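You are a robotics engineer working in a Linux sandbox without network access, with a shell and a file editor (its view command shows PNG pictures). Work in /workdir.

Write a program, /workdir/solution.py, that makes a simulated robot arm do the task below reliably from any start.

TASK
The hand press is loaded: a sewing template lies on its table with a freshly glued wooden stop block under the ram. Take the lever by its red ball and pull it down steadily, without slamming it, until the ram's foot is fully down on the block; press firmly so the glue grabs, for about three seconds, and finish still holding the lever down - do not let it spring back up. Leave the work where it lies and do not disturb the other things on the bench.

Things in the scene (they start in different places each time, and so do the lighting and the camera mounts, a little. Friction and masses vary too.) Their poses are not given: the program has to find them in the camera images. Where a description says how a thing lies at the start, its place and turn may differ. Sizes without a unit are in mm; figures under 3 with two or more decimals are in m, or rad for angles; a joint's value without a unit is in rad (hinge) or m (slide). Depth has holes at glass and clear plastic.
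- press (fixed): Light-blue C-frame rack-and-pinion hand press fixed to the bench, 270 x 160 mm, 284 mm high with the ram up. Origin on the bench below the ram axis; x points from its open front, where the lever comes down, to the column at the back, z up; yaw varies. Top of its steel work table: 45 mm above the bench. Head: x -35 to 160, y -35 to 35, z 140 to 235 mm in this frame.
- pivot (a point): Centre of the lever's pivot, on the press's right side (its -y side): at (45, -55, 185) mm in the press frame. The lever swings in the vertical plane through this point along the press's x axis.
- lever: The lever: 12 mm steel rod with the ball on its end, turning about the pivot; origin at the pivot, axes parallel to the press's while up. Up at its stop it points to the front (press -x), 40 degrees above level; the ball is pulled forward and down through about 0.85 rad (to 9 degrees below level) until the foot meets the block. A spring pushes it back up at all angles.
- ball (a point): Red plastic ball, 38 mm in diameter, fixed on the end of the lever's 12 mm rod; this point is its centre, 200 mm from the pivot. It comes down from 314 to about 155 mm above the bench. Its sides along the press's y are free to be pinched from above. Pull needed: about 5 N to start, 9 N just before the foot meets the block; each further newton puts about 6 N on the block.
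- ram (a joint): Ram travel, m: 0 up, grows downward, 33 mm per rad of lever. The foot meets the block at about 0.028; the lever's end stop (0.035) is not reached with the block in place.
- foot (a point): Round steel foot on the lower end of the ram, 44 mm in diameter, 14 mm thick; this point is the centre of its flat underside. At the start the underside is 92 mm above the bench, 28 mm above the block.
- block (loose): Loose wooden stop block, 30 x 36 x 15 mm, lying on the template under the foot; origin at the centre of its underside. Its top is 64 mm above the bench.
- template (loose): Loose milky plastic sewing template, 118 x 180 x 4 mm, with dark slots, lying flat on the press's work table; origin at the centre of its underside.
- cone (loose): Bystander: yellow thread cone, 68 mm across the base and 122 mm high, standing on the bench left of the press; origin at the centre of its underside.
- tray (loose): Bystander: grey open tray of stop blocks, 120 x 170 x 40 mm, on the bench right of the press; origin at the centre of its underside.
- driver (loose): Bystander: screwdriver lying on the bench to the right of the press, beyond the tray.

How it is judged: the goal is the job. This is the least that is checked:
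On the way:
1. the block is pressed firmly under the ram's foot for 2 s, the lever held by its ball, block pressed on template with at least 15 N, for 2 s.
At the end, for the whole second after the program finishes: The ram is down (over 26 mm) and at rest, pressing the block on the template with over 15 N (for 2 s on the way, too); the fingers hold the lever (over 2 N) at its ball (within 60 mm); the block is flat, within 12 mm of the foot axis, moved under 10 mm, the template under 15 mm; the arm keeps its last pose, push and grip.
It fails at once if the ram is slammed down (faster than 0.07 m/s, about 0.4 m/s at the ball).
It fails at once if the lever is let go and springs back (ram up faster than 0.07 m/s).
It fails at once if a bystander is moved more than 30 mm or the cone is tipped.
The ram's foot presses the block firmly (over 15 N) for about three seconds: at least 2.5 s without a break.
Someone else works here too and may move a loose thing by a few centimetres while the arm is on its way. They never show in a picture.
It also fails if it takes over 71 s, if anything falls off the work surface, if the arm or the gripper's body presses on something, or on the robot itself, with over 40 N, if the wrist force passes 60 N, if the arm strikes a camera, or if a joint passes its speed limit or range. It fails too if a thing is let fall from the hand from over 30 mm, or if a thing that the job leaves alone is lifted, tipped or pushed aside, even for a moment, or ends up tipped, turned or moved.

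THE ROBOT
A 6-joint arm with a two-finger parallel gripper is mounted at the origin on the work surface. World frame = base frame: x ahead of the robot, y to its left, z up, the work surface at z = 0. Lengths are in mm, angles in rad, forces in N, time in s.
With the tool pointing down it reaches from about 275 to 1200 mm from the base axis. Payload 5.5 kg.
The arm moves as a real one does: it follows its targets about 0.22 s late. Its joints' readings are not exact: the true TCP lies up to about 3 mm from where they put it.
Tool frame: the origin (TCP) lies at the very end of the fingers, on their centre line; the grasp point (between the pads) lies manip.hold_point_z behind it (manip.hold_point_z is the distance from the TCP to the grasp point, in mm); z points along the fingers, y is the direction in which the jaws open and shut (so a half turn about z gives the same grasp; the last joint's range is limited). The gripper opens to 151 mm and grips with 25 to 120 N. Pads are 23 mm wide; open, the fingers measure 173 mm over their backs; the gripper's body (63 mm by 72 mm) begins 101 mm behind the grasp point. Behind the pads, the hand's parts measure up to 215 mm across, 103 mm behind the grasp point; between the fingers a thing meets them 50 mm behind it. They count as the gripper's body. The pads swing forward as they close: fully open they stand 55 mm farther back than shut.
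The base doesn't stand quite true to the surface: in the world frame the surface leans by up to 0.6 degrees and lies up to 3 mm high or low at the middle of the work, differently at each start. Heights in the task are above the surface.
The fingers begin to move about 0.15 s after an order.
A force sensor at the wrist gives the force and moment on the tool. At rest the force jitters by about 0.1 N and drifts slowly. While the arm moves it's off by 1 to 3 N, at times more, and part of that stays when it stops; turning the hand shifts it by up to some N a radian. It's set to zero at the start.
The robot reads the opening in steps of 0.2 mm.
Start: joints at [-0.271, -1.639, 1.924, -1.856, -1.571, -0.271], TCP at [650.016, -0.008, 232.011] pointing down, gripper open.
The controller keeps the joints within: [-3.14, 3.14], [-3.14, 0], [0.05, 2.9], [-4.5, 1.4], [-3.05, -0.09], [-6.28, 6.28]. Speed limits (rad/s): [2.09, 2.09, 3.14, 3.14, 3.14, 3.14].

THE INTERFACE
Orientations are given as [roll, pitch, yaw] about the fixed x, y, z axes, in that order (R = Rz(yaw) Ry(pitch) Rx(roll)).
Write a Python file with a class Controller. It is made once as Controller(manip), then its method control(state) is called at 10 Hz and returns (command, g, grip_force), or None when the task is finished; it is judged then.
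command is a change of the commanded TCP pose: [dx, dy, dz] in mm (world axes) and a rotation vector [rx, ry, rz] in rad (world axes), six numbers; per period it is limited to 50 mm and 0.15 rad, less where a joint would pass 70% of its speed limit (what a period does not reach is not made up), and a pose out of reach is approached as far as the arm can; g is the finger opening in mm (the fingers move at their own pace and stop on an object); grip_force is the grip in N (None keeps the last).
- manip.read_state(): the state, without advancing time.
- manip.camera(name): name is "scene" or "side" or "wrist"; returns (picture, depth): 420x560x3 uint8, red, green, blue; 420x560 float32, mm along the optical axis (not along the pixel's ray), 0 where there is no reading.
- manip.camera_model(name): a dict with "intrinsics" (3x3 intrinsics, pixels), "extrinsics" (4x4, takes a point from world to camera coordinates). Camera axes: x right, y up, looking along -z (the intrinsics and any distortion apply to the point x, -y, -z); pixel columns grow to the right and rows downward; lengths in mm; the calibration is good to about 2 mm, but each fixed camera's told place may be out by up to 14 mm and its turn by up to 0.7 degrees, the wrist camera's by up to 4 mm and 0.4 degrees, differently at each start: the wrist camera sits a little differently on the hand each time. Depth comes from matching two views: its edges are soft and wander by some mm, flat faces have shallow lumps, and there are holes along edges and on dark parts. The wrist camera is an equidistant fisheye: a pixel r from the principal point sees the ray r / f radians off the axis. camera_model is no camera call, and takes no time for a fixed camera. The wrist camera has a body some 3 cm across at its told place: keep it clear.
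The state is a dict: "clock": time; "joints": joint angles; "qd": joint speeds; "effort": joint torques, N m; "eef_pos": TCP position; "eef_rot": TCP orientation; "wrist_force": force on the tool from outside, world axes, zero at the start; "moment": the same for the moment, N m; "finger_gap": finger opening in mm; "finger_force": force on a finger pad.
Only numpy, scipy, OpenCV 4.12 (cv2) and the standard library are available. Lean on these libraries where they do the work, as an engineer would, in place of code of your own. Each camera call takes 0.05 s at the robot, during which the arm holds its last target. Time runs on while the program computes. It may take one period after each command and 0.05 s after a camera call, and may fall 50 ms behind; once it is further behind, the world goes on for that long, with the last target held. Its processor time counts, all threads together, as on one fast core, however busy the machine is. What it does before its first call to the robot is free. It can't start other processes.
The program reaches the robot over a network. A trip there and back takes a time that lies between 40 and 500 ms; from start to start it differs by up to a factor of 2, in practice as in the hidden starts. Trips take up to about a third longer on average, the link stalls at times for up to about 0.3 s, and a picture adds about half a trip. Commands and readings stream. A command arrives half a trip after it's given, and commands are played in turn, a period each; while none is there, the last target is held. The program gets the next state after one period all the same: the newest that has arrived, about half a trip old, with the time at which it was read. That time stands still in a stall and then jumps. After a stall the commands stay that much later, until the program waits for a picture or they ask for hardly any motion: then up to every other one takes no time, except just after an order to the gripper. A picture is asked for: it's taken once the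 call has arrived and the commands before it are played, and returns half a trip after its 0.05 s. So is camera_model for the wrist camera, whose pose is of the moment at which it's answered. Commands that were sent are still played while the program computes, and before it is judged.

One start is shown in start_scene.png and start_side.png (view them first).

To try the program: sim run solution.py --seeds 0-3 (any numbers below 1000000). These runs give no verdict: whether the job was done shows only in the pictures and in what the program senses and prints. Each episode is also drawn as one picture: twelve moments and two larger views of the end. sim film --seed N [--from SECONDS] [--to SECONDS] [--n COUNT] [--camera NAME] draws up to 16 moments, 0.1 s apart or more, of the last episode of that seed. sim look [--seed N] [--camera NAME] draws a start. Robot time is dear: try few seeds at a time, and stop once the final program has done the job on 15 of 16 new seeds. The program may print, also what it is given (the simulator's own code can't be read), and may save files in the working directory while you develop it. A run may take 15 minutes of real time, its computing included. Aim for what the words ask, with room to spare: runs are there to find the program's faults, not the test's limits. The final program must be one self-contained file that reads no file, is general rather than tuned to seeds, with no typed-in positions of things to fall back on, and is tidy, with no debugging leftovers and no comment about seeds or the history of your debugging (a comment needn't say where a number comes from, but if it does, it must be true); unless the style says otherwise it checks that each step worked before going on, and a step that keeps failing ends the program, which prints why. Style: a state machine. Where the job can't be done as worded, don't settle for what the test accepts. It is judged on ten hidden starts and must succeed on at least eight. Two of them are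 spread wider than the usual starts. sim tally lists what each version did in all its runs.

View /workdir/start_scene.png

View /workdir/start_side.png

```bash
cd /workdir; ls -la; sim --help; sim run --help; sim tally; python3 -V; nproc
```

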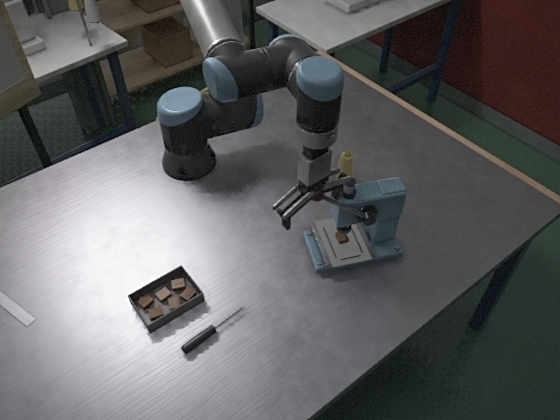

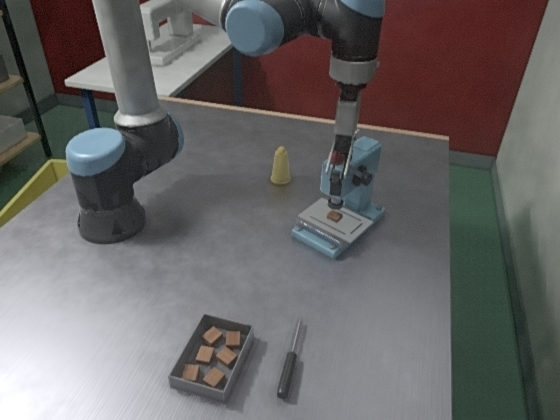

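```text
total 624
drwxr-xr-x  3 agent agent   4096 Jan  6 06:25 .
drwxr-xr-x 23 root  root    4096 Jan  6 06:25 ..
drwxr-xr-x  2 agent agent   4096 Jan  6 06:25 pics
-rw-r--r--  1 agent agent 322852 Jan  1  1970 start_scene.png
-rw-r--r--  1 agent agent 301567 Jan  1  1970 start_side.png
usage: sim [-h] {run,look,film,tally} ...

positional arguments:
  {run,look,film,tally}

options:
  -h, --help            show this help message and exit
usage: sim run [-h] [--seeds SEEDS] [--film] program

positional arguments:
  program

options:
  -h, --help     show this help message and exit
  --seeds SEEDS
  --film
no runs yet
Python 3.13.15
4
```

```bash
cd /workdir; sim look --help; sim film --help; for s in 1 2 3; do for c in scene side wrist; do sim look --seed $s --camera $c; done; done; ls pics
```

```text
usage: sim look [-h] [--seed SEED] [--camera CAMERA]

options:
  -h, --help       show this help message and exit
  --seed SEED
  --camera CAMERA
usage: sim film [-h] [--seed SEED] [--from START] [--to STOP] [--n N]
                [--camera CAMERA]

options:
  -h, --help       show this help message and exit
  --seed SEED
  --from START
  --to STOP
  --n N
  --camera CAMERA
picture: /workdir/pics/look_1.png
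picture: /workdir/pics/look_2.png
picture: /workdir/pics/look_3.png
picture: /workdir/pics/look_4.png
picture: /workdir/pics/look_5.png
picture: /workdir/pics/look_6.png
picture: /workdir/pics/look_7.png
picture: /workdir/pics/look_8.png
picture: /workdir/pics/look_9.png
look_1.png
look_2.png
look_3.png
look_4.png
look_5.png
look_6.png
look_7.png
look_8.png
look_9.png
```

```bash
cd /workdir; cat > probe.py <<'E'
import numpy as np, pickle, time
class Controller:
    def __init__(s,m): s.m=m; s.n=0
    def control(s,st):
        s.n+=1
        if s.n==1:
            print(st, s.m.hold_point_z)
            d={'st':st}
            for c in ('scene','side','wrist'):
                d[c]=(s.m.camera(c),s.m.camera_model(c)); print(c,d[c][1], s.m.read_state()['clock'])
            pickle.dump(d,open('d_%d.pkl'%(time.time()*1000),'wb'))
            return np.zeros(6),151,None
        return None
E
sim run probe.py --seeds 0-1; python3 -c "
import cv2,numpy as np
im=[cv2.imread(f'pics/look_{i}.png') for i in range(1,10)]
print([i.shape for i in im])
cv2.imwrite('m.png',np.vstack([np.hstack(im[i:i+3]) for i in (0,3,6)]))"
```

View /workdir/m.png

```text
seed 0: ran (2.01 s)
  peaks (forces smoothed over 0.04 s; joint_speed as a share of its limit): {'wrist_N': 0.04, 'joint_speed': 0.0}
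  printed:
    {'clock': 0.0, 'joints': array([-0.27100723, -1.63870384,  1.92421382, -1.85629737, -1.57080092,
           -0.27101866]), 'qd': array([ 0.00043524, -0.00026503, -0.00107211, -0.00031583, -0.00059014,
           -0.00011125]), 'effort': array([-2.68039095e-01, -3.98336482e+01, -4.72519379e+01, -4.54977337e+00,
           -2.93305353e-02,  2.79126608e-03]), 'eef_pos': array([ 6.50007289e+02, -1.05001420e-02,  2.32003734e+02]), 'eef_rot': array([3.14159062e+00, 9.83463818e-06, 1.14253372e-05]), 'wrist_force': array([0., 0., 0.]), 'moment': array([-6.73817462e-05, -9.48082696e-04,  5.73505083e-04]), 'finger_force': 0.0, 'finger_gap': 150.72} 18.0
    scene {'intrinsics': array([[511.26758317,   0.        , 279.04079591],
           [  0.        , 511.26758317, 209.7489577 ],
           [  0.        ,   0.        ,   1.        ]]), 'extrinsics': array([[ 6.28425606e-01,  7.77826660e-01,  8.18193054e-03,
            -3.33048489e+02],
           [-5.71513657e-01,  4.54553688e-01,  6.83193300e-01,
             1.58605805e+02],
           [ 5.27686836e-01, -4.34012249e-01,  7.30191736e-01,
            -1.82383565e+03],
           [ 0.00000000e+00,  0.00000000e+00,  0.00000000e+00,
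             1.00000000e+00]])} 0.1333
    side {'intrinsics': array([[470.3094942 ,   0.        , 281.50678987],
           [  0.        , 470.3094942 , 202.8835806 ],
           [  0.        ,   0.        ,   1.        ]]), 'extrinsics': array([[ 9.71072026e-01,  2.38744285e-01,  4.50407217e-03,
            -5.18099650e+02],
           [-1.42205172e-01,  5.63048928e-01,  8.14096796e-01,
            -7.63368724e+01],
           [ 1.91824944e-01, -7.91187128e-01,  5.80711736e-01,
            -1.36159863e+03],
           [ 0.00000000e+00,  0.00000000e+00,  0.00000000e+00,
             1.00000000e+00]])} 0.2667
    wrist {'intrinsics': array([[354.87806918,   0.        , 276.31179839],
           [  0.        , 354.87806918, 207.29104818],
           [  0.        ,   0.        ,   1.        ]]), 'extrinsics': array([[-4.42802284e-04, -9.99999715e-01, -6.12094121e-04,
            -1.38384981e+01],
           [ 9.39348521e-01, -2.06019474e-04, -3.42964011e-01,
            -5.42559140e+02],
           [ 3.42963787e-01, -7.26834955e-04,  9.39348344e-01,
            -6.82478776e+02],
           [ 0.00000000e+00,  0.00000000e+00,  0.00000000e+00,
             1.00000000e+00]])} 0.5333
seed 1: ran (2.01 s)
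  peaks (forces smoothed over 0.04 s; joint_speed as a share of its limit): {'wrist_N': 0.04, 'joint_speed': 0.0}
  printed:
    {'clock': 0.0, 'joints': array([-0.27099858, -1.63869576,  1.92420143, -1.85630595, -1.5707986 ,
           -0.27099556]), 'qd': array([-7.01667526e-05,  2.47013144e-04, -7.82052430e-04, -2.96016576e-04,
            1.53164434e-03,  7.19086221e-04]), 'effort': array([-1.54332864e-01, -3.93269743e+01, -4.73448639e+01, -4.56807736e+00,
            4.00826517e-03,  6.51639122e-03]), 'eef_pos': array([ 6.50017929e+02, -6.86852474e-03,  2.32007976e+02]), 'eef_rot': array([ 3.14158940e+00, -3.19986879e-06, -3.01937042e-06]), 'wrist_force': array([0., 0., 0.]), 'moment': array([0.01098882, 0.00732546, 0.00414071]), 'finger_force': 0.0, 'finger_gap': 150.72} 18.0
    scene {'intrinsics': array([[511.26758317,   0.        , 279.04079591],
           [  0.        , 511.26758317, 209.7489577 ],
           [  0.        ,   0.        ,   1.        ]]), 'extrinsics': array([[ 6.39171768e-01,  7.69048911e-01,  4.81902861e-03,
            -3.48721238e+02],
           [-5.51156254e-01,  4.53688756e-01,  7.00280869e-01,
             1.61248658e+02],
           [ 5.36363901e-01, -4.50255799e-01,  7.13851162e-01,
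            -1.80171687e+03],
           [ 0.00000000e+00,  0.00000000e+00,  0.00000000e+00,
             1.00000000e+00]])} 0.1167
    side {'intrinsics': array([[470.3094942 ,   0.        , 281.50678987],
           [  0.        , 470.3094942 , 202.8835806 ],
           [  0.        ,   0.        ,   1.        ]]), 'extrinsics': array([[ 9.76057892e-01,  2.14798050e-01, -3.42459959e-02,
            -5.20696626e+02],
           [-1.01888265e-01,  5.90613556e-01,  8.00496352e-01,
            -9.33793262e+01],
           [ 1.92171205e-01, -7.77841517e-01,  5.98358423e-01,
            -1.36126780e+03],
           [ 0.00000000e+00,  0.00000000e+00,  0.00000000e+00,
             1.00000000e+00]])} 0.2917
    wrist {'intrinsics': array([[354.87806918,   0.        , 276.31179839],
           [  0.        , 354.87806918, 207.29104818],
           [  0.        ,   0.        ,   1.        ]]), 'extrinsics': array([[-4.42775011e-04, -9.99999715e-01, -6.12259320e-04,
            -1.38376962e+01],
           [ 9.39348443e-01, -2.05937032e-04, -3.42964226e-01,
            -5.42559944e+02],
           [ 3.42964002e-01, -7.26980828e-04,  9.39348266e-01,
            -6.82475367e+02],
           [ 0.00000000e+00,  0.00000000e+00,  0.00000000e+00,
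             1.00000000e+00]])} 0.5333
seed 0 drawn, picture: /workdir/pics/film_2_0.png
seed 1 drawn, picture: /workdir/pics/film_2_1.png
2 run
[(420, 560, 3), (420, 560, 3), (420, 560, 3), (420, 560, 3), (420, 560, 3), (420, 560, 3), (420, 560, 3), (420, 560, 3), (420, 560, 3)]
```

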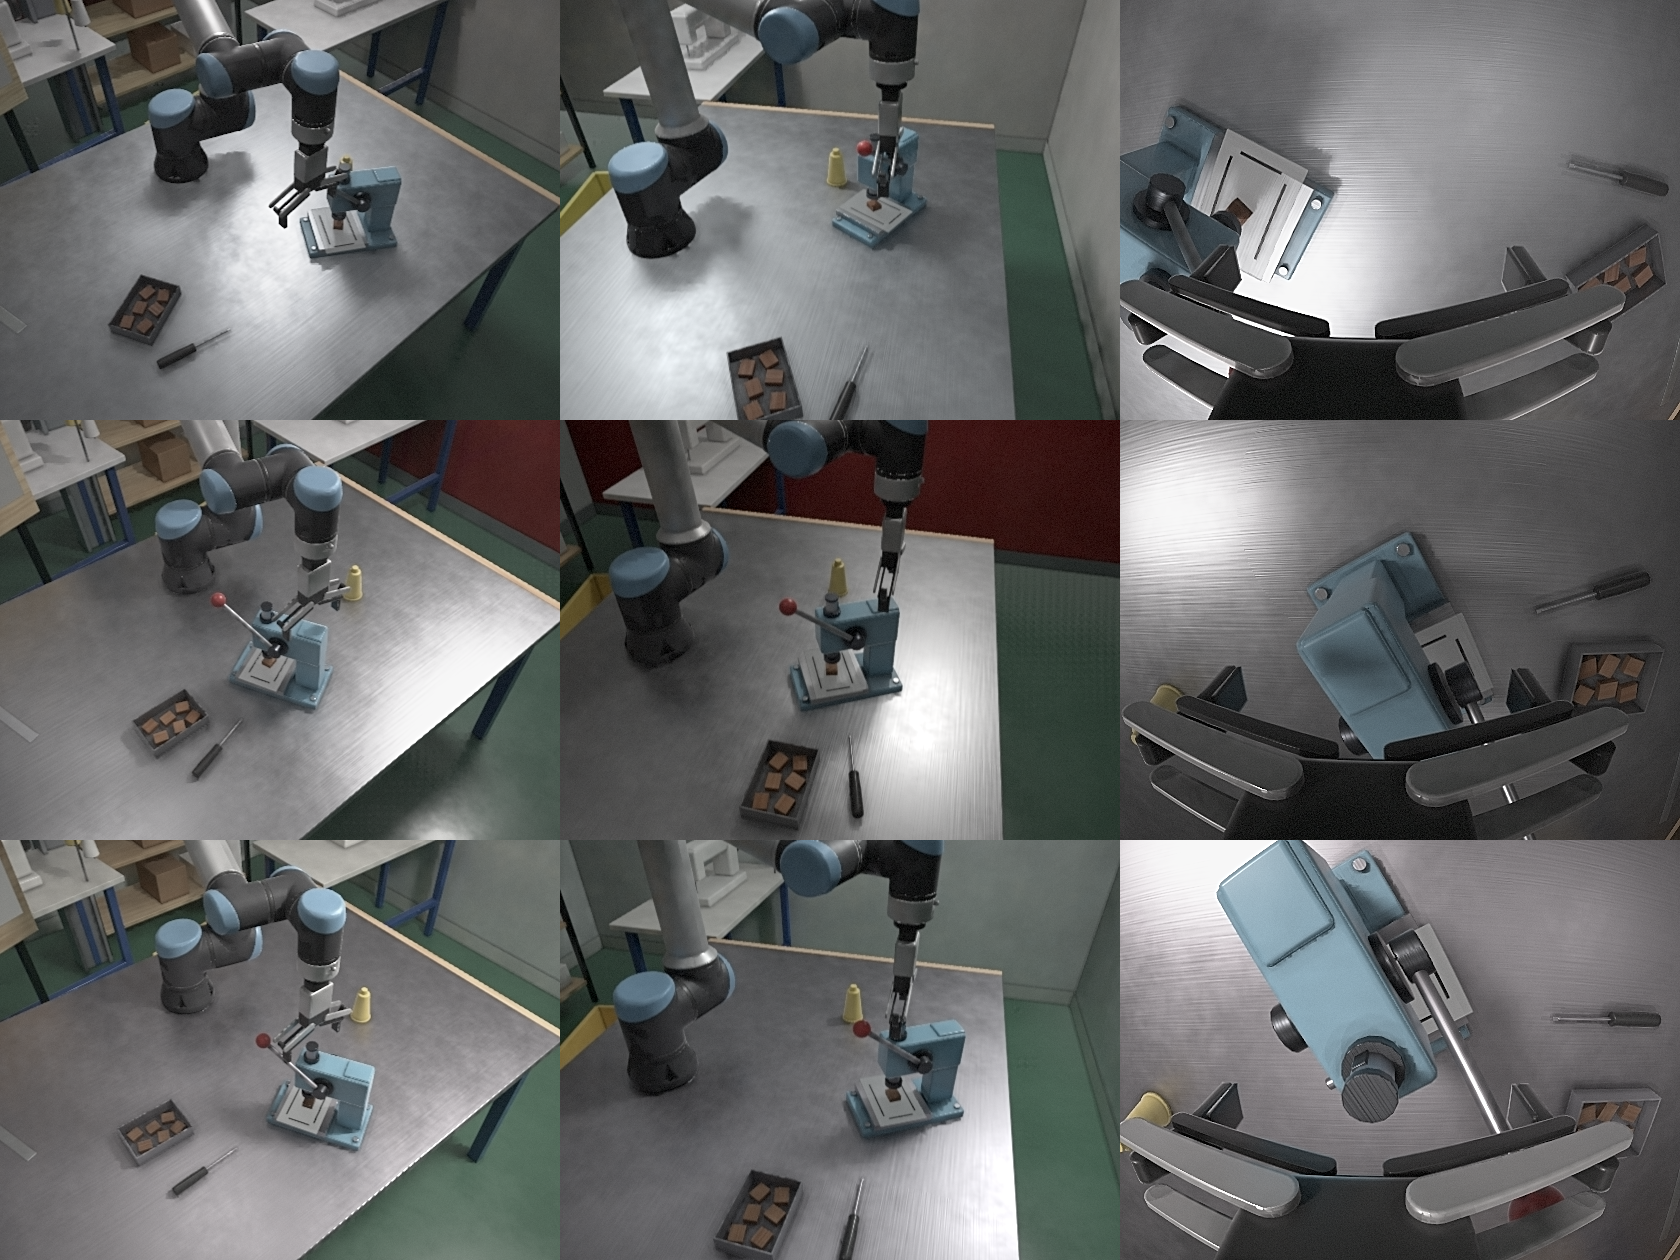

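```bash
cd /workdir; rm d_*.pkl; cat > probe.py <<'E'
import numpy as np, pickle, time
class Controller:
    def __init__(s,m): s.m=m; s.n=0
    def control(s,st):
        s.n+=1
        if s.n<=16: return np.array([0,0,14.,0,0,0]),151,None
        if s.n<=26: return np.zeros(6),151,None
        d={'st':st}
        for c in ('scene','side','wrist'):
            d[c]=(s.m.camera(c),s.m.camera_model(c))
        f='d_%d.pkl'%(time.time()*1000); print(f,s.m.read_state()['clock'],st['eef_pos'],st['wrist_force'])
        pickle.dump(d,open(f,'wb'))
        return None
E
sim run probe.py --seeds 0-3; cat > v.py <<'E'
import cv2,numpy as np,pickle,glob
rows=[]
for f in sorted(glob.glob('d_*.pkl')):
    d=pickle.load(open(f,'rb'))
    dep=d['wrist'][0][1]
    rows.append(np.hstack([d[c][0][0][...,::-1] for c in ('scene','side','wrist')]+[cv2.applyColorMap(np.clip(dep/3.2,0,255).astype('u1'),cv2.COLORMAP_TURBO)]))
cv2.imwrite('m.png',np.vstack(rows))
E
python3 v.py
```

View /workdir/m.png

```text
seed 0: ran (4.48 s)
  peaks (forces smoothed over 0.04 s; joint_speed as a share of its limit): {'wrist_N': 1.1, 'joint_speed': 0.08}
  printed:
    d_1799216900651.pkl 3.1417 [ 6.50017209e+02 -2.79047582e-03  4.55987716e+02] [-0.09479705  0.04716624 -0.3071738 ]
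seed 1: ran (4.48 s)
  peaks (forces smoothed over 0.04 s; joint_speed as a share of its limit): {'wrist_N': 1.04, 'joint_speed': 0.08}
  printed:
    d_1799216900281.pkl 3.1417 [ 6.50018637e+02 -9.51521101e-03  4.55993065e+02] [-0.06278652  0.1897237  -0.26846241]
seed 2: ran (4.5 s)
  peaks (forces smoothed over 0.04 s; joint_speed as a share of its limit): {'wrist_N': 1.06, 'joint_speed': 0.08}
  printed:
    d_1799216897779.pkl 3.1667 [ 6.50019538e+02 -1.21830389e-02  4.55999938e+02] [-0.00322329 -0.23283069 -0.01522861]
seed 3: ran (4.33 s)
  peaks (forces smoothed over 0.04 s; joint_speed as a share of its limit): {'wrist_N': 1.06, 'joint_speed': 0.08}
  printed:
    d_1799216897008.pkl 3.0083 [ 6.50020244e+02 -1.48294302e-02  4.55992158e+02] [-0.12863136 -0.10153198 -0.31866756]
seed 0 drawn, picture: /workdir/pics/film_6_0.png
seed 1 drawn, picture: /workdir/pics/film_6_1.png
seed 2 drawn, picture: /workdir/pics/film_6_2.png
seed 3 drawn, picture: /workdir/pics/film_6_3.png
4 run
```

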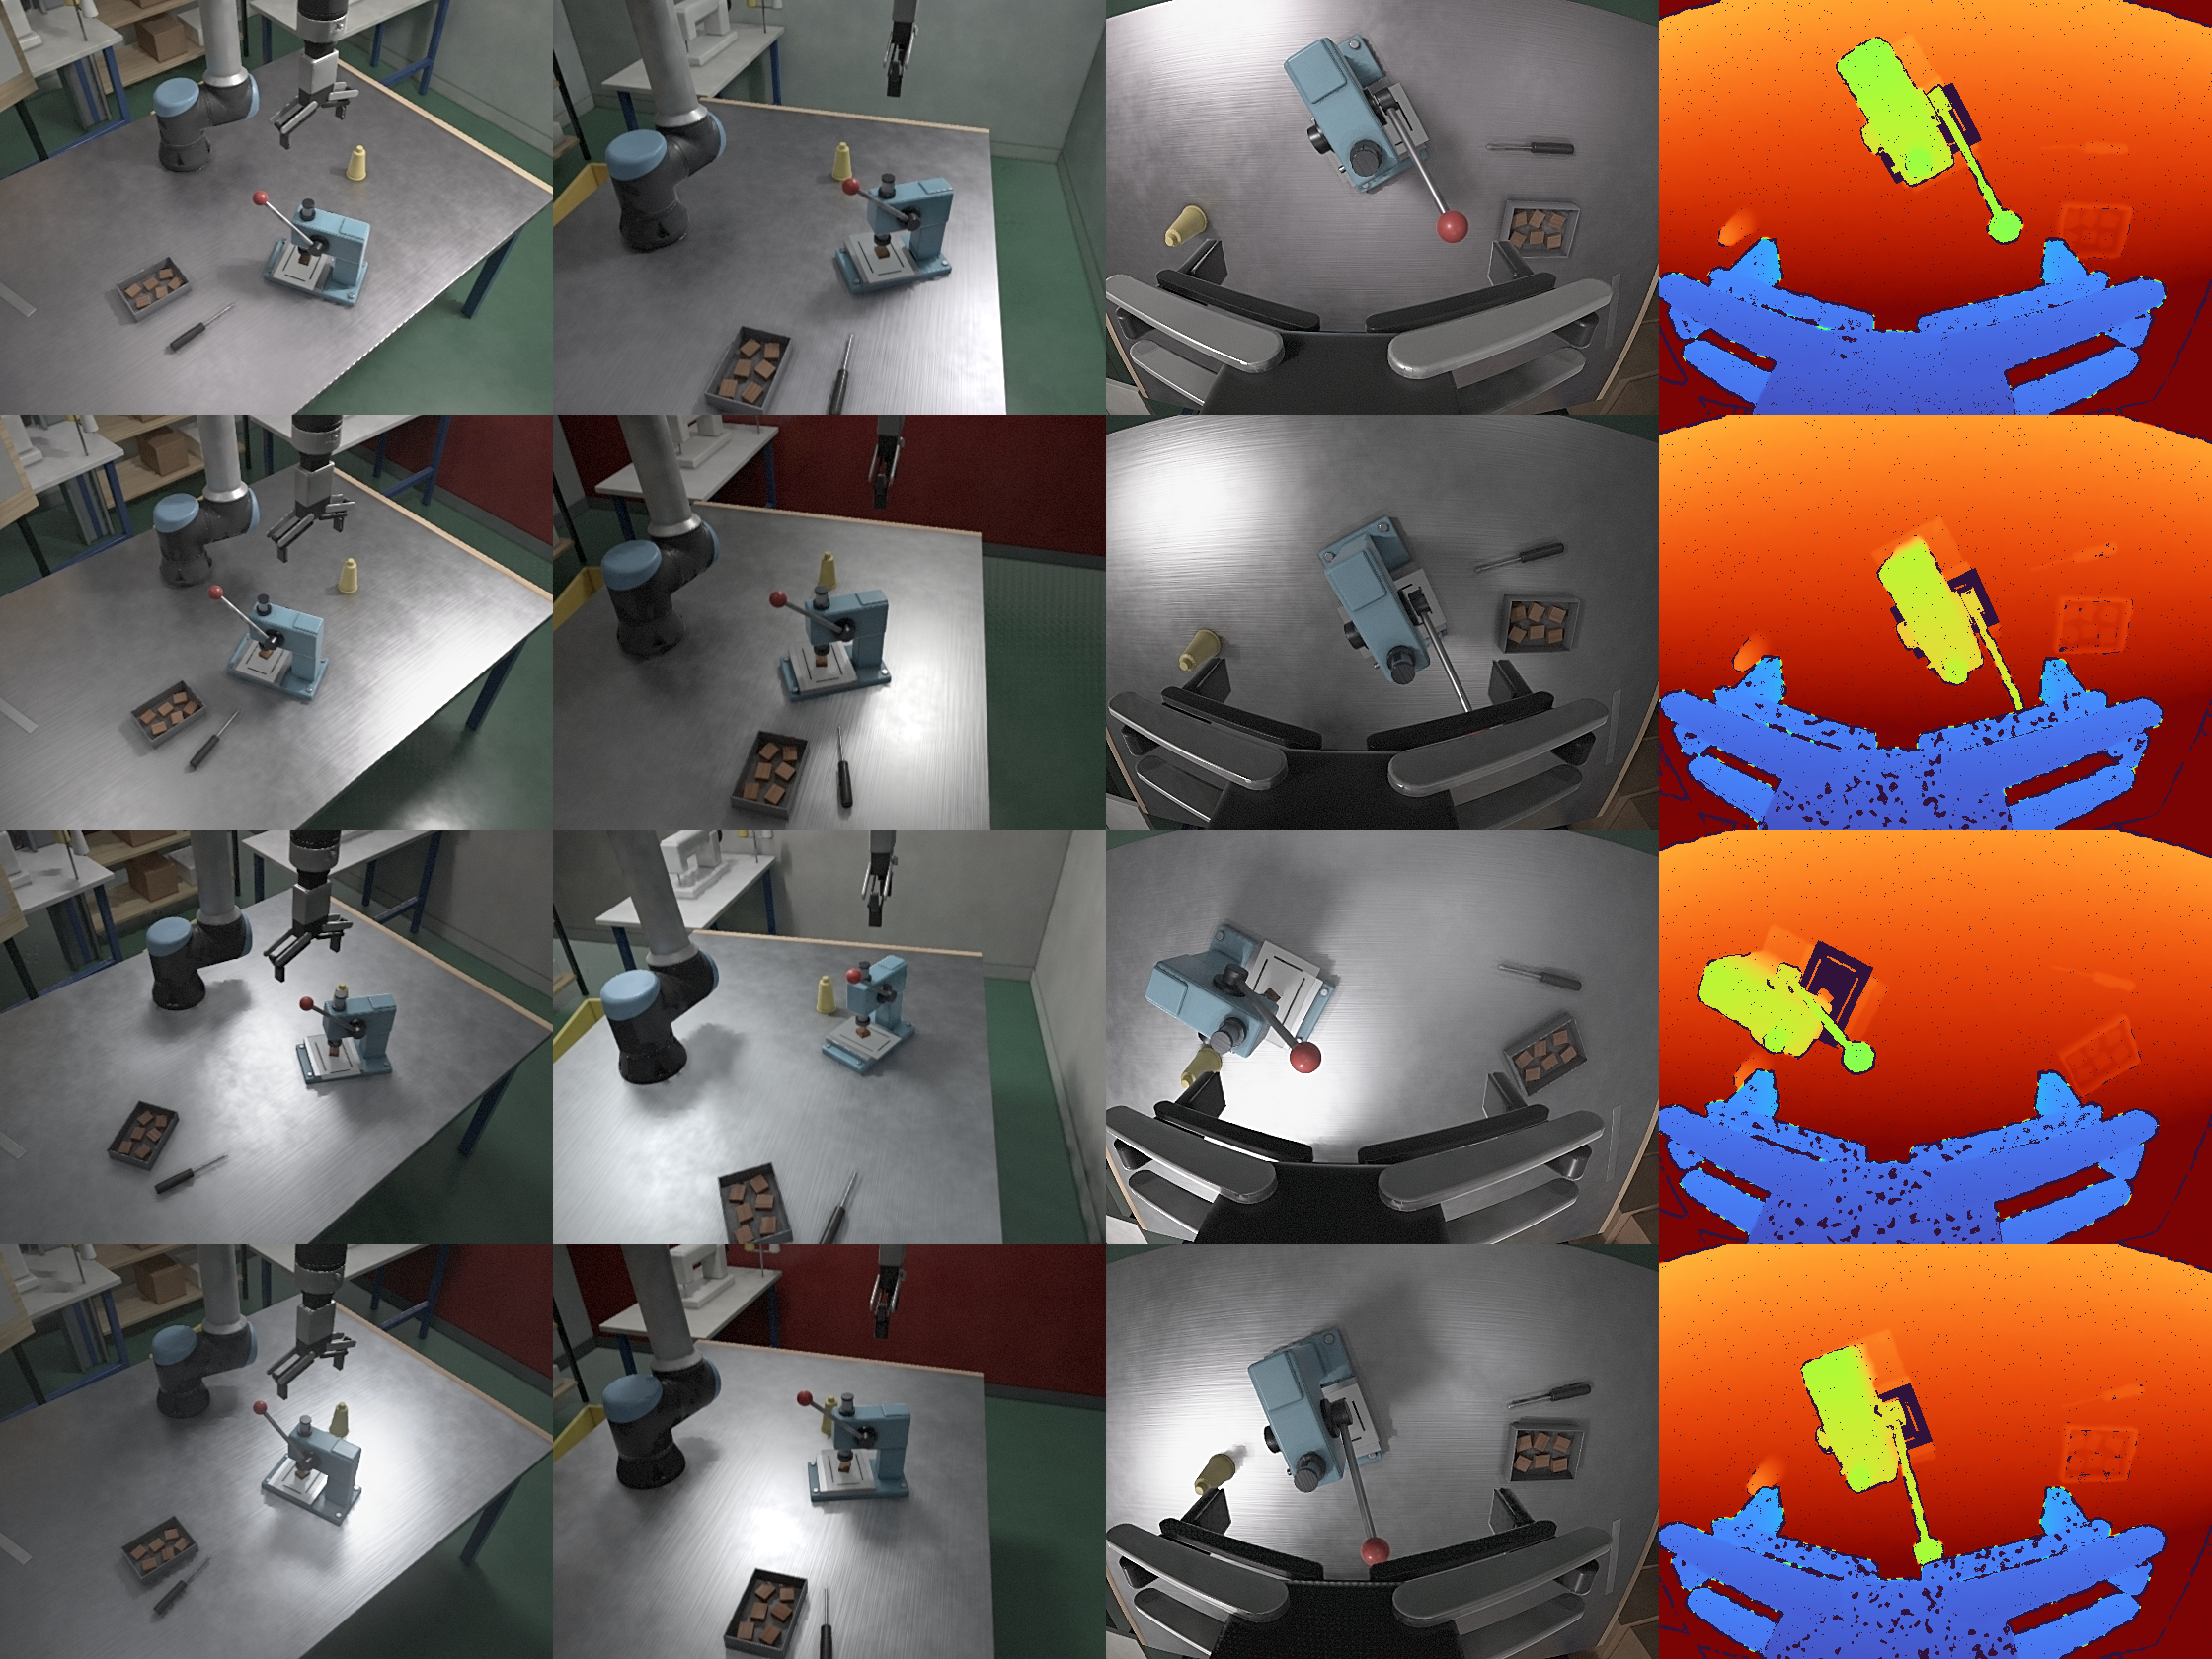

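```bash
cd /workdir; cat > per.py <<'E'
import cv2
import numpy as np
from scipy.optimize import least_squares
from scipy.spatial.transform import Rotation

# The press in its own frame (mm, rad).
BALL_RADIUS = 19.0
LEVER_LENGTH = 200.0
LEVER_UP = np.radians(40.0)
PIVOT = np.array([45.0, -55.0, 185.0])
BALL_UP = PIVOT + LEVER_LENGTH * np.array([-np.cos(LEVER_UP), 0.0, np.sin(LEVER_UP)])
HEAD_LOW = np.array([-35.0, -35.0, 140.0])
HEAD_HIGH = np.array([160.0, 35.0, 235.0])


def about_z(yaw):
    return Rotation.from_euler("z", yaw).as_matrix()


class View:
    """One colour and depth picture, with a world ray and a world point for each pixel."""

    def __init__(self, picture, depth, model, fisheye):
        k = np.asarray(model["intrinsics"])
        to_world = np.linalg.inv(model["extrinsics"])
        rows, cols = np.indices(depth.shape, dtype=np.float32)
        x = (cols - np.float32(k[0, 2])) / np.float32(k[0, 0])
        y = (rows - np.float32(k[1, 2])) / np.float32(k[1, 1])
        if fisheye:
            angle = np.maximum(np.hypot(x, y), 1e-6)
            stretch = np.tan(angle) / angle
            x, y = x * stretch, y * stretch
        self.focal = k[0, 0]
        self.origin = to_world[:3, 3]
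        self.rays = np.dstack([x, -y, -np.ones_like(x)]) @ to_world[:3, :3].T.astype(np.float32)
        self.points = self.origin + self.rays * depth[..., None]
        self.valid = depth > 0
        self.rgb = cv2.GaussianBlur(picture, (3, 3), 0)
        hue, sat, val = cv2.split(cv2.cvtColor(self.rgb, cv2.COLOR_RGB2HSV))
        self.red = ((hue < 7) | (hue > 168)) & (sat > 90) & (val > 25)
        self.blue = (hue > 88) & (hue < 110) & (sat > 45) & (val > 30)


def fit_ball(points, eye):
    """Centre of the ball from points on the side that faces the eye, and the median misfit."""
    middle = np.median(points, axis=0)
    guess = middle + 0.7 * BALL_RADIUS * (middle - eye) / np.linalg.norm(middle - eye)
    fit = least_squares(lambda c: np.linalg.norm(points - c, axis=1) - BALL_RADIUS, guess,
                        loss="soft_l1", f_scale=1.0)
    return fit.x, np.median(np.abs(fit.fun))
E
cat > t.py <<'E'
from per import *
import pickle,glob,time
np.set_printoptions(precision=1,suppress=True)
import itertools
rows=[]
for f in sorted(glob.glob('d_*.pkl')):
    d=pickle.load(open(f,'rb')); print(f); row=[]
    for c in ('scene','side','wrist'):
        t=time.time();v=View(*d[c][0],d[c][1],c=='wrist');t=time.time()-t
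        m=v.red&v.valid&(abs(v.points[...,2]-314)<45)
        n,l,st,ce=cv2.connectedComponentsWithStats(m.astype('u1'))
        for i in range(1,n):
            if st[i,4]>15:
                p=v.points[l==i]; mid=np.median(p,0); r=np.linalg.norm(mid-v.origin)
                print(c,st[i,4],mid,'area ratio %.2f'%(st[i,4]/(np.pi*(19*v.focal/r)**2)),fit_ball(p,v.origin),'%.3f'%t)
        im=v.rgb[...,::-1].copy(); im[v.red]=(0,0,255); im[v.blue]=(255,0,0); row.append(im)
        # top view
        m=v.valid&(v.points[...,2]>140)&(v.points[...,2]<340)
        top=np.zeros((420,560,3),'u1'); p=v.points[m]; u=(p[:,0]-380).astype(int); w=(300-p[:,1]).astype(int); ok=(u>=0)&(u<560)&(w>=0)&(w<420)
        top[w[ok],u[ok]]=im[m][ok]; 
        if c!='side':row.append(top)
    rows.append(np.hstack(row))
cv2.imwrite('m.png',np.vstack(rows))
E
python3 t.py
```

View /workdir/m.png

```text
d_1799216897008.pkl
scene 105 [ 586.4 -103.6  312.8] area ratio 0.54 (array([577.6, -96.5, 304. ]), np.float64(1.7846160458308518)) 0.059
side 148 [ 591.9 -104.9  307.8] area ratio 0.54 (array([590.1, -90.8, 301.5]), np.float64(1.733724318242409)) 0.051
wrist 736 [588.7 -96.1 325. ] area ratio 0.80 (array([582.7, -99. , 311.4]), np.float64(0.5036210281431472)) 0.036
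d_1799216897779.pkl
scene 83 [ 461.5 -136.2  315.8] area ratio 0.46 (array([ 450. , -127.4,  310.2]), np.float64(1.9884236886886875)) 0.056
side 159 [ 470.1 -148.   316.6] area ratio 0.61 (array([ 464.4, -136.3,  309.1]), np.float64(1.5206777690685058)) 0.013
d_1799216900281.pkl
scene 89 [592.2  61.2 316.7] area ratio 0.50 (array([585.2,  72.1, 310.2]), np.float64(2.459344794922334)) 0.014
side 129 [590.1  49.3 313.1] area ratio 0.63 (array([585.9,  60.1, 304. ]), np.float64(1.8514498905436376)) 0.015
wrist 637 [587.7  68.2 327.1] area ratio 0.69 (array([582.5,  70.6, 312.6]), np.float64(0.5119210943999875)) 0.031
d_1799216900651.pkl
scene 24 [474.5 -11.9 344.7] area ratio 0.14 (array([474.2, -17.1, 328.8]), np.float64(1.0895994997359182)) 0.016
side 27 [1538.5 2078.2  273.4] area ratio 1.06 (array([1534.6, 2075.1,  282.9]), np.float64(5.957233236115275)) 0.018
side 138 [475.4 -22.6 322.5] area ratio 0.63 (array([470.3, -11.2, 314.7]), np.float64(1.7248804371828026)) 0.018
wrist 507 [484.4  -8.9 329.7] area ratio 0.67 (array([473.7,  -9.8, 318.1]), np.float64(0.5326309995476493)) 0.034
```

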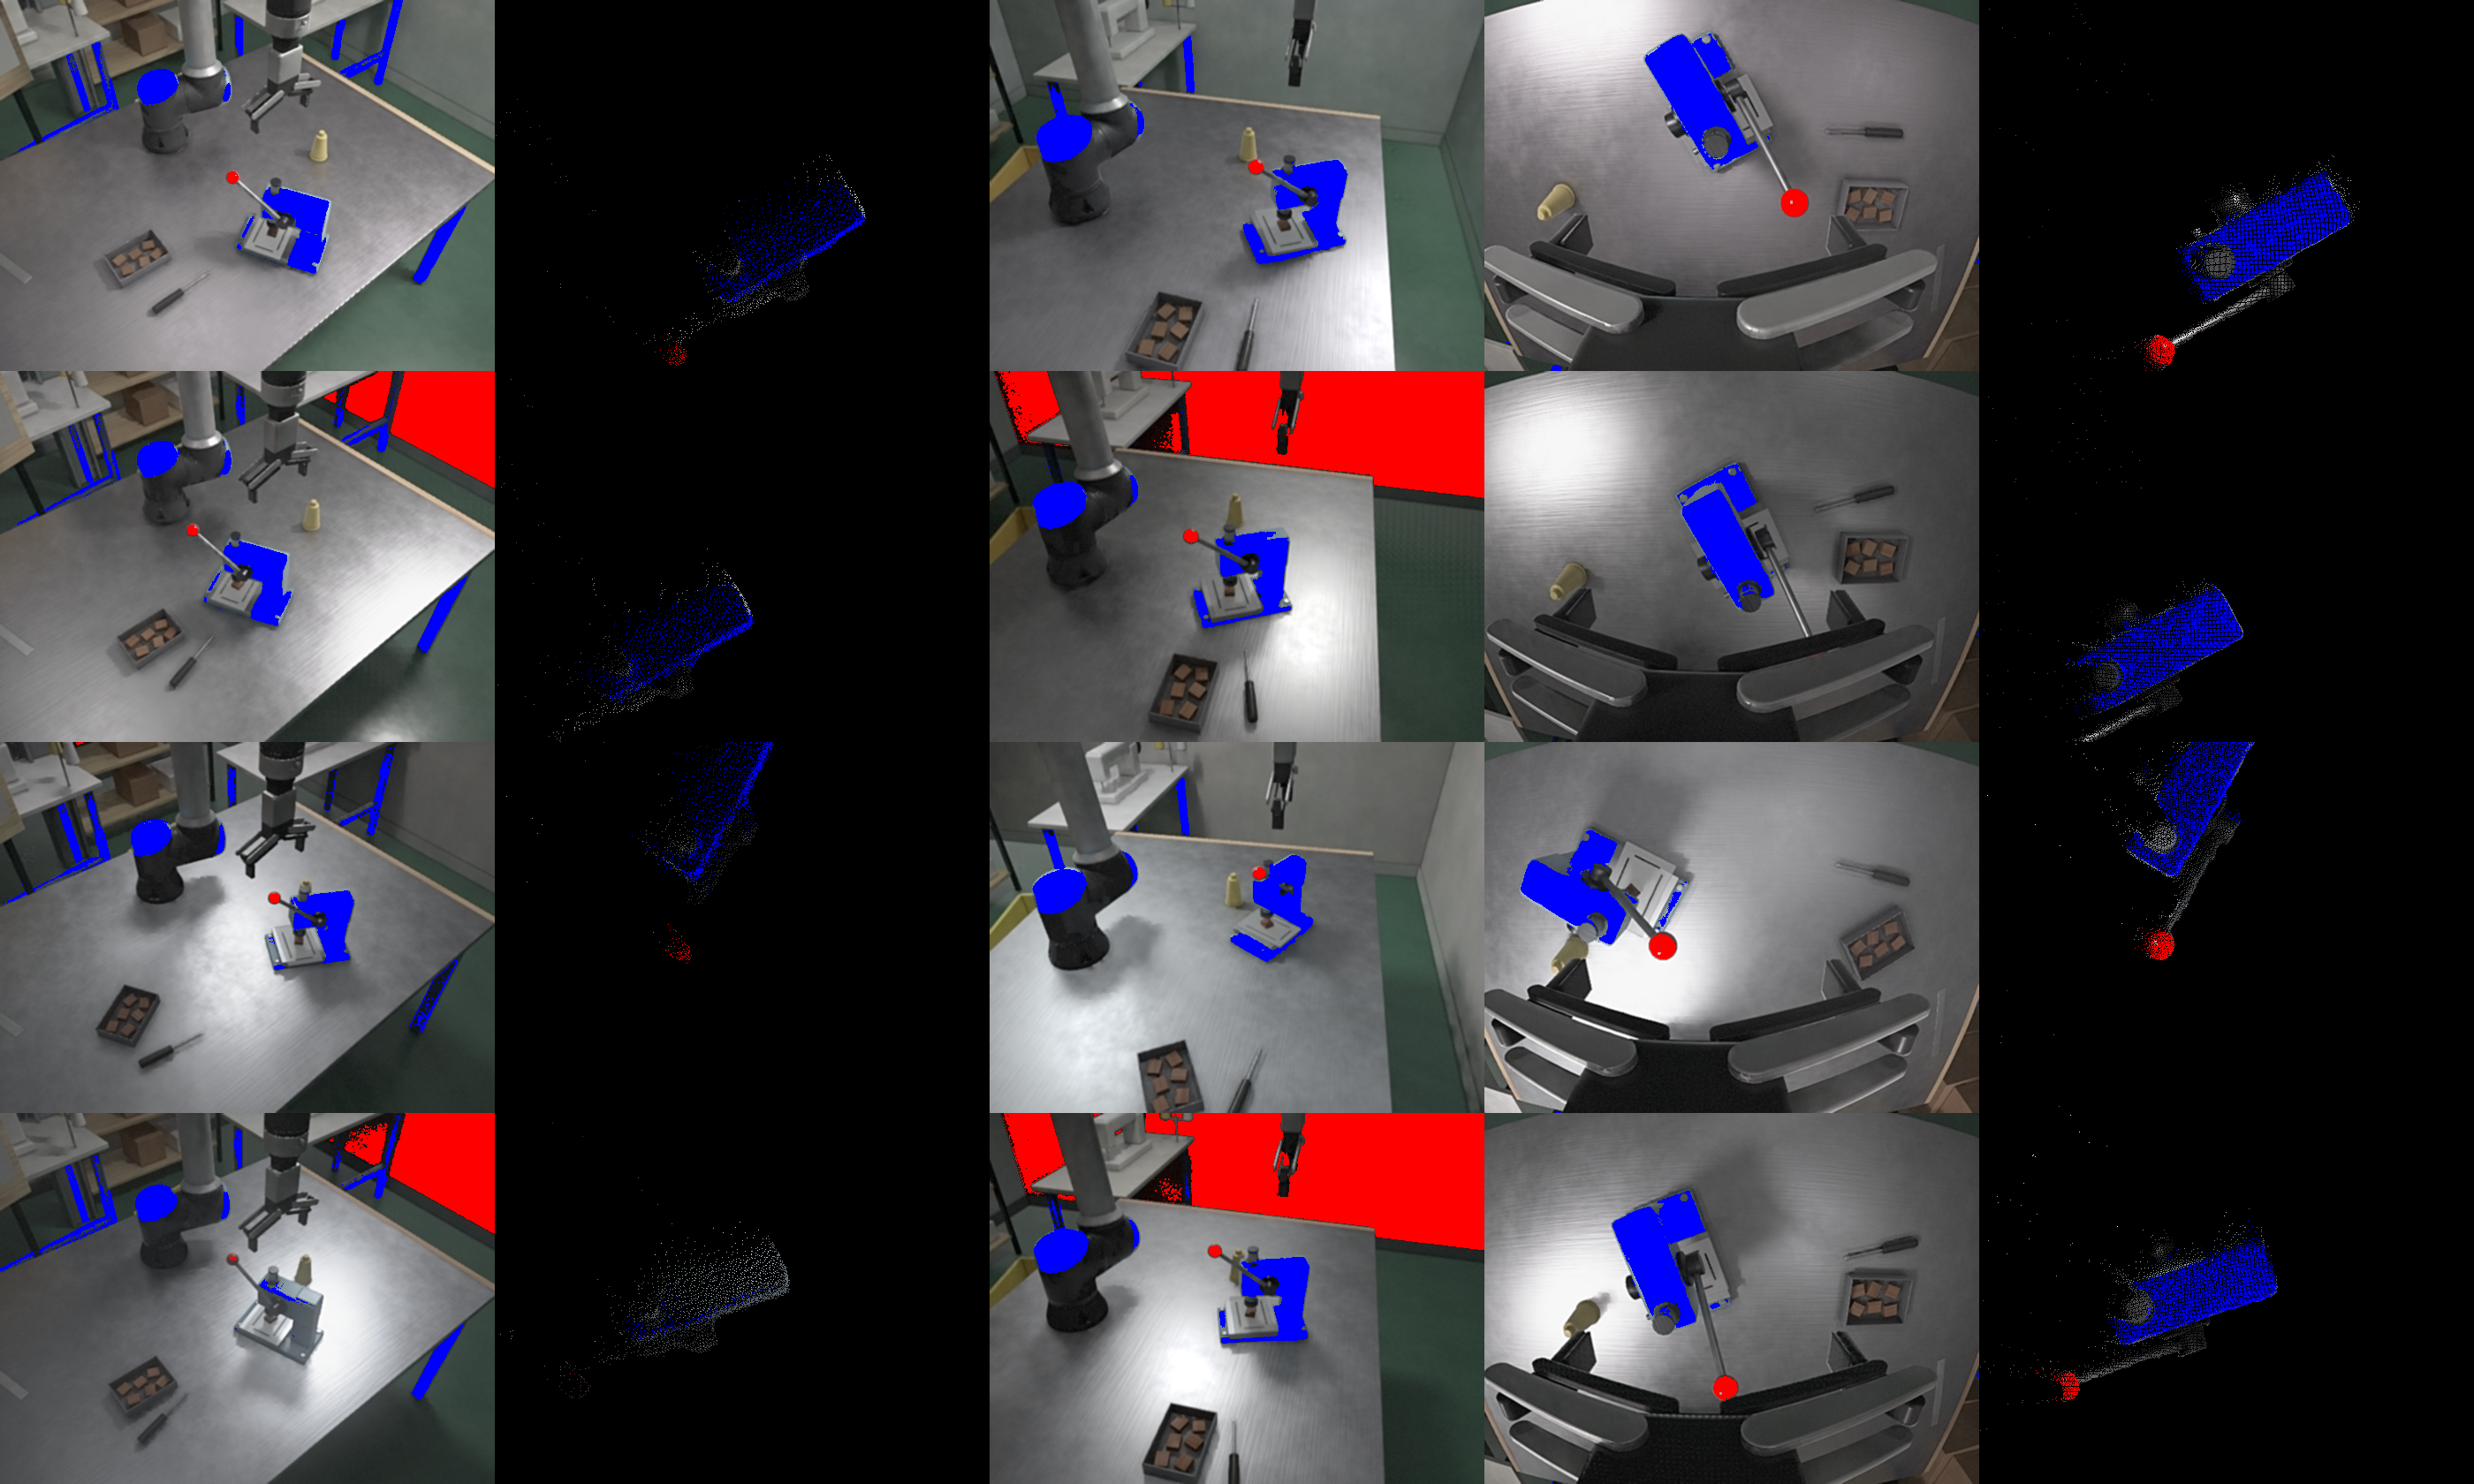

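```bash
cd /workdir; cat > solution.py <<'E'
"""Pull a hand press's lever down by its ball, press the block firmly and keep holding.

States: RISE -> SURVEY -> INSPECT -> APPROACH -> GRASP -> PULL -> SEAT -> HOLD.
The hand points straight down throughout and the ball turns between the pads, so the
hand's path is the ball's own arc. Lengths are in mm, angles in rad, forces in N.
"""
import cv2
import numpy as np
from scipy.optimize import least_squares
from scipy.spatial.transform import Rotation

PERIOD = 0.1

# The press, in its own frame.
BALL_RADIUS = 19.0
ROD_RADIUS = 6.0
LEVER_LENGTH = 200.0
LEVER_UP = np.radians(40.0)
LEVER_TRAVEL = 0.85
PIVOT = np.array([45.0, -55.0, 185.0])
BALL_UP = PIVOT + LEVER_LENGTH * np.array([-np.cos(LEVER_UP), 0.0, np.sin(LEVER_UP)])
HEAD_LOW = np.array([-35.0, -35.0, 140.0])
HEAD_HIGH = np.array([160.0, 35.0, 235.0])

# Free motion.
SURVEY_HEIGHT = 450.0
INSPECT_CLEARANCE = 60.0
TRAVEL_SPEED = 200.0
APPROACH_SPEED = 50.0
TURN_SPEED = 1.3

# The hand.
WIDE_OPEN = 151.0
READY_OPEN = 80.0
PAD_SETBACK = 2.5
LIGHT_GRIP = 25.0
FIRM_GRIP = 60.0


class StepFailed(Exception):
    """A state could not do its part."""


def about_z(yaw):
    return Rotation.from_euler("z", yaw).as_matrix()


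def unit(v):
    return v / np.linalg.norm(v, axis=-1, keepdims=True)


def wrap(angle):
    return (angle + np.pi) % (2 * np.pi) - np.pi


class View:
    """One colour and depth picture, with a world ray and a world point for each pixel."""

    def __init__(self, picture, depth, model, fisheye):
        k = np.asarray(model["intrinsics"])
        to_world = np.linalg.inv(model["extrinsics"])
        rows, cols = np.indices(depth.shape)
        x, y = (cols - k[0, 2]) / k[0, 0], (rows - k[1, 2]) / k[1, 1]
        if fisheye:
            angle = np.maximum(np.hypot(x, y), 1e-6)
            stretch = np.tan(angle) / angle
            x, y = x * stretch, y * stretch
        self.focal = k[0, 0]
        self.eye = to_world[:3, 3]
        self.rays = np.dstack([x, -y, -np.ones_like(x)]) @ to_world[:3, :3].T
        self.points = self.eye + self.rays * depth[..., None]
        self.valid = depth > 0
        hue, sat, val = cv2.split(cv2.cvtColor(cv2.GaussianBlur(picture, (3, 3), 0), cv2.COLOR_RGB2HSV))
        self.red = ((hue < 7) | (hue > 168)) & (sat > 70) & (val > 25)

    def cloud(self, low, high):
        """The measured points between two heights."""
        height = self.points[..., 2]
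        return self.points[self.valid & (height > low) & (height < high)]

    def ball_candidates(self):
        """(centre, mask) of each red blob that has the ball's size and height."""
        found = []
        contours, _ = cv2.findContours(self.red.astype(np.uint8), cv2.RETR_EXTERNAL, cv2.CHAIN_APPROX_SIMPLE)
        for contour in contours:
            if not 30 < cv2.contourArea(contour) < 6000:
                continue
            mask = cv2.fillConvexPoly(np.zeros(self.red.shape, np.uint8), cv2.convexHull(contour), 1) > 0
            ranges = np.linalg.norm(self.points[mask & self.valid] - self.eye, axis=1)
            if len(ranges) < 8:
                continue
            distance = np.percentile(ranges, 25) + 0.85 * BALL_RADIUS
            centre = self.eye + distance * unit(unit(self.rays[mask]).mean(axis=0))
            fullness = mask.sum() / (np.pi * (BALL_RADIUS * self.focal / distance) ** 2)
            if abs(centre[2] - BALL_UP[2]) < 40 and 0.35 < fullness < 1.8 and np.hypot(*centre[:2]) < 1200:
                found.append((centre, mask))
        return found


def search_yaw(ball, cloud):
    """The yaw about the ball that puts most of the cloud in the press's head, and how many points that is."""
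    near = cloud[np.linalg.norm(cloud[:, :2] - ball[:2], axis=1) < 300]
    step = max(1, len(near) // 1500)
    offsets = near[::step, :2] - ball[:2]
    yaws = np.radians(np.arange(-180, 180, 2))
    cos, sin = np.cos(yaws)[:, None], np.sin(yaws)[:, None]
    x = cos * offsets[:, 0] + sin * offsets[:, 1] + BALL_UP[0]
    y = cos * offsets[:, 1] - sin * offsets[:, 0] + BALL_UP[1]
    weight = np.clip((HEAD_HIGH[1] + 20 - np.abs(y)) / 20, 0, 1) * (x > HEAD_LOW[0] - 10) * (x < HEAD_HIGH[0] + 10)
    scores = step * weight.sum(axis=1)
    return yaws[scores.argmax()], scores.max()


def find_press(views):
    """The ball's rough centre and the press's rough yaw from distant views, or None."""
    cloud = np.vstack([view.cloud(HEAD_LOW[2] + 15, HEAD_HIGH[2] + 15) for view in views])
    best, best_score = None, 400
    for view in views:
        for ball, _ in view.ball_candidates():
            yaw, score = search_yaw(ball, cloud)
            if score > best_score:
                best, best_score = (ball, yaw), score
    return best


def measure_ball(view, expected):
    """The ball's centre from a close view, or None: its outline gives the direction, its depth the distance."""
    candidates = [c for c in view.ball_candidates() if np.linalg.norm(c[0] - expected) < 50]
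    if not candidates:
        return None
    rough, mask = max(candidates, key=lambda c: c[1].sum())
    direction = unit(rough - view.eye)
    core = cv2.erode(mask.astype(np.uint8), np.ones((9, 9), np.uint8)) > 0
    surface = view.points[core & view.valid]
    if len(surface) < 40:
        return None
    fit = least_squares(lambda d: np.linalg.norm(surface - view.eye - d * direction, axis=1) - BALL_RADIUS,
                        [np.linalg.norm(rough - view.eye)], loss="soft_l1")
    if np.median(np.abs(fit.fun)) > 2.5:
        return None
    return view.eye + fit.x[0] * direction


def measure_yaw(view, ball, yaw):
    """The press's yaw from the lever's rod in a close view, or None."""
    offsets = view.cloud(PIVOT[2], BALL_UP[2] + 20) - ball

    def along_and_off(points, heading):
        axis = about_z(heading) @ unit(PIVOT - BALL_UP)
        along = points @ axis
        return along, np.linalg.norm(points - along[:, None] * axis, axis=1)

    for reach in (22.0, 12.0, 10.0):
        along, off = along_and_off(offsets, yaw)
        rod = offsets[(along > 35) & (along < 160) & (off < reach)]
        if len(rod) < 100:
            return None
        yaw = float(np.median(wrap(np.arctan2(rod[:, 1], rod[:, 0]) - yaw))) + yaw
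    return yaw


class Controller:
    def __init__(self, manip):
        self.manip = manip
        self.state = None
        self.position = None
        self.yaw = None
        self.opening, self.grip = WIDE_OPEN, LIGHT_GRIP
        self.force_zero = np.zeros(3)
        self.machine = self.run()

    def control(self, state):
        self.state = state
        command = next(self.machine, None)
        return None if command is None else (command, self.opening, self.grip)

    def run(self):
        self.position = np.array(self.state["eef_pos"], float)
        self.yaw = float(self.state["eef_rot"][2])
        step = self.rise
        while step is not None:
            print(f"{self.state['clock']:5.1f} s  {step.__name__}")
            try:
                step = yield from step()
            except StepFailed as why:
                print(f"stopped in {step.__name__}: {why}")
                return

    def command(self, position, yaw=None):
        yaw = self.yaw if yaw is None else yaw
        change = np.r_[position - self.position, 0.0, 0.0, yaw - self.yaw]
        self.position, self.yaw = np.array(position, float), yaw
        return change

    def wait(self, seconds):
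        for _ in range(round(seconds / PERIOD)):
            yield np.zeros(6)

    def move(self, goal, yaw, speed):
        start, start_yaw = self.position, self.yaw
        duration = 1.5 * max(np.linalg.norm(goal - start) / speed, abs(yaw - start_yaw) / TURN_SPEED)
        for t in np.linspace(0, 1, int(duration / PERIOD) + 3)[1:]:
            share = t * t * (3 - 2 * t)
            yield self.command(start + share * (goal - start), start_yaw + share * (yaw - start_yaw))
        for _ in range(30):
            yield np.zeros(6)
            if (np.linalg.norm(self.state["eef_pos"] - goal) < 0.5 and abs(wrap(self.state["eef_rot"][2] - yaw)) < 0.005
                    and np.abs(self.state["qd"]).max() < 0.01):
                return
        raise StepFailed("the arm did not reach its goal")

    def look(self, name):
        picture, depth = self.manip.camera(name)
        return View(picture, depth, self.manip.camera_model(name), name == "wrist")

    def rise(self):
        yield from self.move(np.r_[self.position[:2], SURVEY_HEIGHT], self.yaw, TRAVEL_SPEED)
        return self.survey

    def survey(self):
        found = find_press([self.look(name) for name in ("scene", "side", "wrist")])
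        if found is None:
            raise StepFailed("no press with a red ball in view")
        self.ball, self.press_yaw = found
        print(self.ball, self.press_yaw)
        yield np.zeros(6)
        return self.inspect

    def inspect(self):
        above = self.ball + [0, 0, INSPECT_CLEARANCE]
        balls, yaws = [], []
        for yaw in (self.press_yaw - np.copysign(np.pi, self.press_yaw), self.press_yaw):
            yield from self.move(above, yaw, TRAVEL_SPEED)
            view = self.look("wrist")
            balls.append(measure_ball(view, self.ball))
            yaws.append(measure_yaw(view, balls[-1], self.press_yaw))
        print(balls, yaws)
        self.ball = np.mean(balls, axis=0)
        self.press_yaw = yaws[-1]
        return self.approach

    def approach(self):
        self.opening = READY_OPEN
        yield from self.move(np.r_[self.ball[:2], self.position[2]], self.press_yaw, APPROACH_SPEED)
        yield from self.move(self.ball - [0, 0, self.manip.hold_point_z + PAD_SETBACK], self.press_yaw, APPROACH_SPEED)
        return self.grasp

    def grasp(self):
        yield from self.wait(0.5)
        self.force_zero = self.state["wrist_force"]
        self.look("wrist")
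        for self.opening in list(np.arange(70, 50, -5.)) + list(np.arange(50, 30, -1.)):
            yield np.zeros(6)
        self.opening = 0
        yield from self.wait(1.5)
        self.grip = FIRM_GRIP
        yield from self.wait(1.5)
        self.look("wrist")
        return self.pull

    def pull(self):
        R = about_z(self.press_yaw)
        p0 = self.position
        def rad(a): return R @ [-np.cos(LEVER_UP - a), 0, np.sin(LEVER_UP - a)]
        for d in (R[:, 1], rad(0)):
            for k in (0.4, -0.4, 0):
                yield self.command(p0 + k * d)
                yield from self.wait(1.0)
        self.p0 = p0
        for t in np.linspace(0, 1, 60):
            a = 0.82 * t * t * (3 - 2 * t)
            yield self.command(p0 + 200 * (rad(a) - rad(0)))
        yield from self.wait(1.0)
        while a < 0.95 and (self.state["wrist_force"] - self.force_zero)[2] < 20:
            a += 0.001
            yield self.command(p0 + 200 * (rad(a) - rad(0)))
        yield from self.wait(4.0)
        self.look("wrist")
        return None
E
cat > mkdev.py <<'E'
src=open('solution.py').read()
src+='''

import pickle as _p, time as _t
_Base=Controller
class _Tap:
    def __init__(s,m): s.m=m; s.pics=[]; s.hold_point_z=m.hold_point_z
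    def read_state(s): return s.m.read_state()
    def camera(s,n): s.last=s.m.camera(n); return s.last
    def camera_model(s,n):
        k=s.m.camera_model(n); s.pics.append((n,s.last,k,s.m.read_state())); return k
class Controller(_Base):
    def __init__(s,m):
        super().__init__(_Tap(m)); s._log=[]; s._f='log/r_%d.pkl'%(_t.time()*1000)
    def control(s,st):
        r=super().control(st)
        s._log.append((st,s.position.copy(),s.opening,s.grip))
        if r is None:
            print(s._f)
            _p.dump(dict(log=s._log,pics=s.manip.pics,att={k:v for k,v in vars(s).items() if isinstance(v,(np.ndarray,float))}),open(s._f,'wb'))
        return r
'''
open('dev.py','w').write(src)
E
cat > t.py <<'E'
from solution import *
import pickle,glob,time
np.set_printoptions(precision=1,suppress=True)
for f in sorted(glob.glob('d_*.pkl')):
    d=pickle.load(open(f,'rb')); t=time.time()
    V=[View(*d[c][0],d[c][1],c=='wrist') for c in ('scene','side','wrist')]
    r=find_press(V); print(f,r,time.time()-t)
    cloud = np.vstack([view.cloud(HEAD_LOW[2] + 15, HEAD_HIGH[2] + 15) for view in V])
    for v in V: print([(c[0],search_yaw(c[0],cloud)) for c in v.ball_candidates()])
    b=measure_ball(V[2],r[0]); print(b, b is not None and measure_yaw(V[2],b,r[1]))
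E
python3 t.py
```

```text
d_1799216897008.pkl (array([582.9, -98.9, 311.9]), np.float64(0.4537856055185257)) 0.28821277618408203
[(array([579.8, -99.9, 302.7]), (np.float64(0.4537856055185257), np.float64(13227.221902339863)))]
[(array([588.9, -94.5, 300.2]), (np.float64(0.4537856055185257), np.float64(13089.960234082164)))]
[(array([582.9, -98.9, 311.9]), (np.float64(0.4537856055185257), np.float64(13260.179846456896)))]
[582.7 -99.  311.4] 0.5157760495296297
d_1799216897779.pkl (array([ 466.8, -138.3,  308.8]), np.float64(0.4537856055185257)) 0.24011969566345215
[(array([ 450.1, -132.7,  309.9]), (np.float64(0.3839724354387525), np.float64(12285.424697441855)))]
[(array([ 466.8, -138.3,  308.8]), (np.float64(0.4537856055185257), np.float64(12490.313024073892)))]
[]
None False
d_1799216900281.pkl (array([586.4,  60.9, 308.5]), np.float64(0.9773843811168246)) 0.14982843399047852
[(array([586.4,  66.7, 309.2]), (np.float64(1.0122909661567112), np.float64(10258.73126732142)))]
[(array([586.4,  60.9, 308.5]), (np.float64(0.9773843811168246), np.float64(10481.892598878061)))]
[(array([581.8,  71.3, 314. ]), (np.float64(0.9424777960769379), np.float64(9987.735422299029)))]
[581.5  71.5 313.2] 1.009092215716702
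d_1799216900651.pkl (array([471.4, -11.4, 317.1]), np.float64(0.2792526803190927)) 0.14046311378479004
[(array([467.4,  -7.4, 335.9]), (np.float64(0.24434609527920614), np.float64(11592.049772020317)))]
[(array([471.4, -11.4, 317.1]), (np.float64(0.2792526803190927), np.float64(11661.473639246033)))]
[(array([474.1,  -8.9, 319.5]), (np.float64(0.24434609527920614), np.float64(11590.557369850525)))]
[473.3  -8.9 318.3] 0.3182642079643854
```

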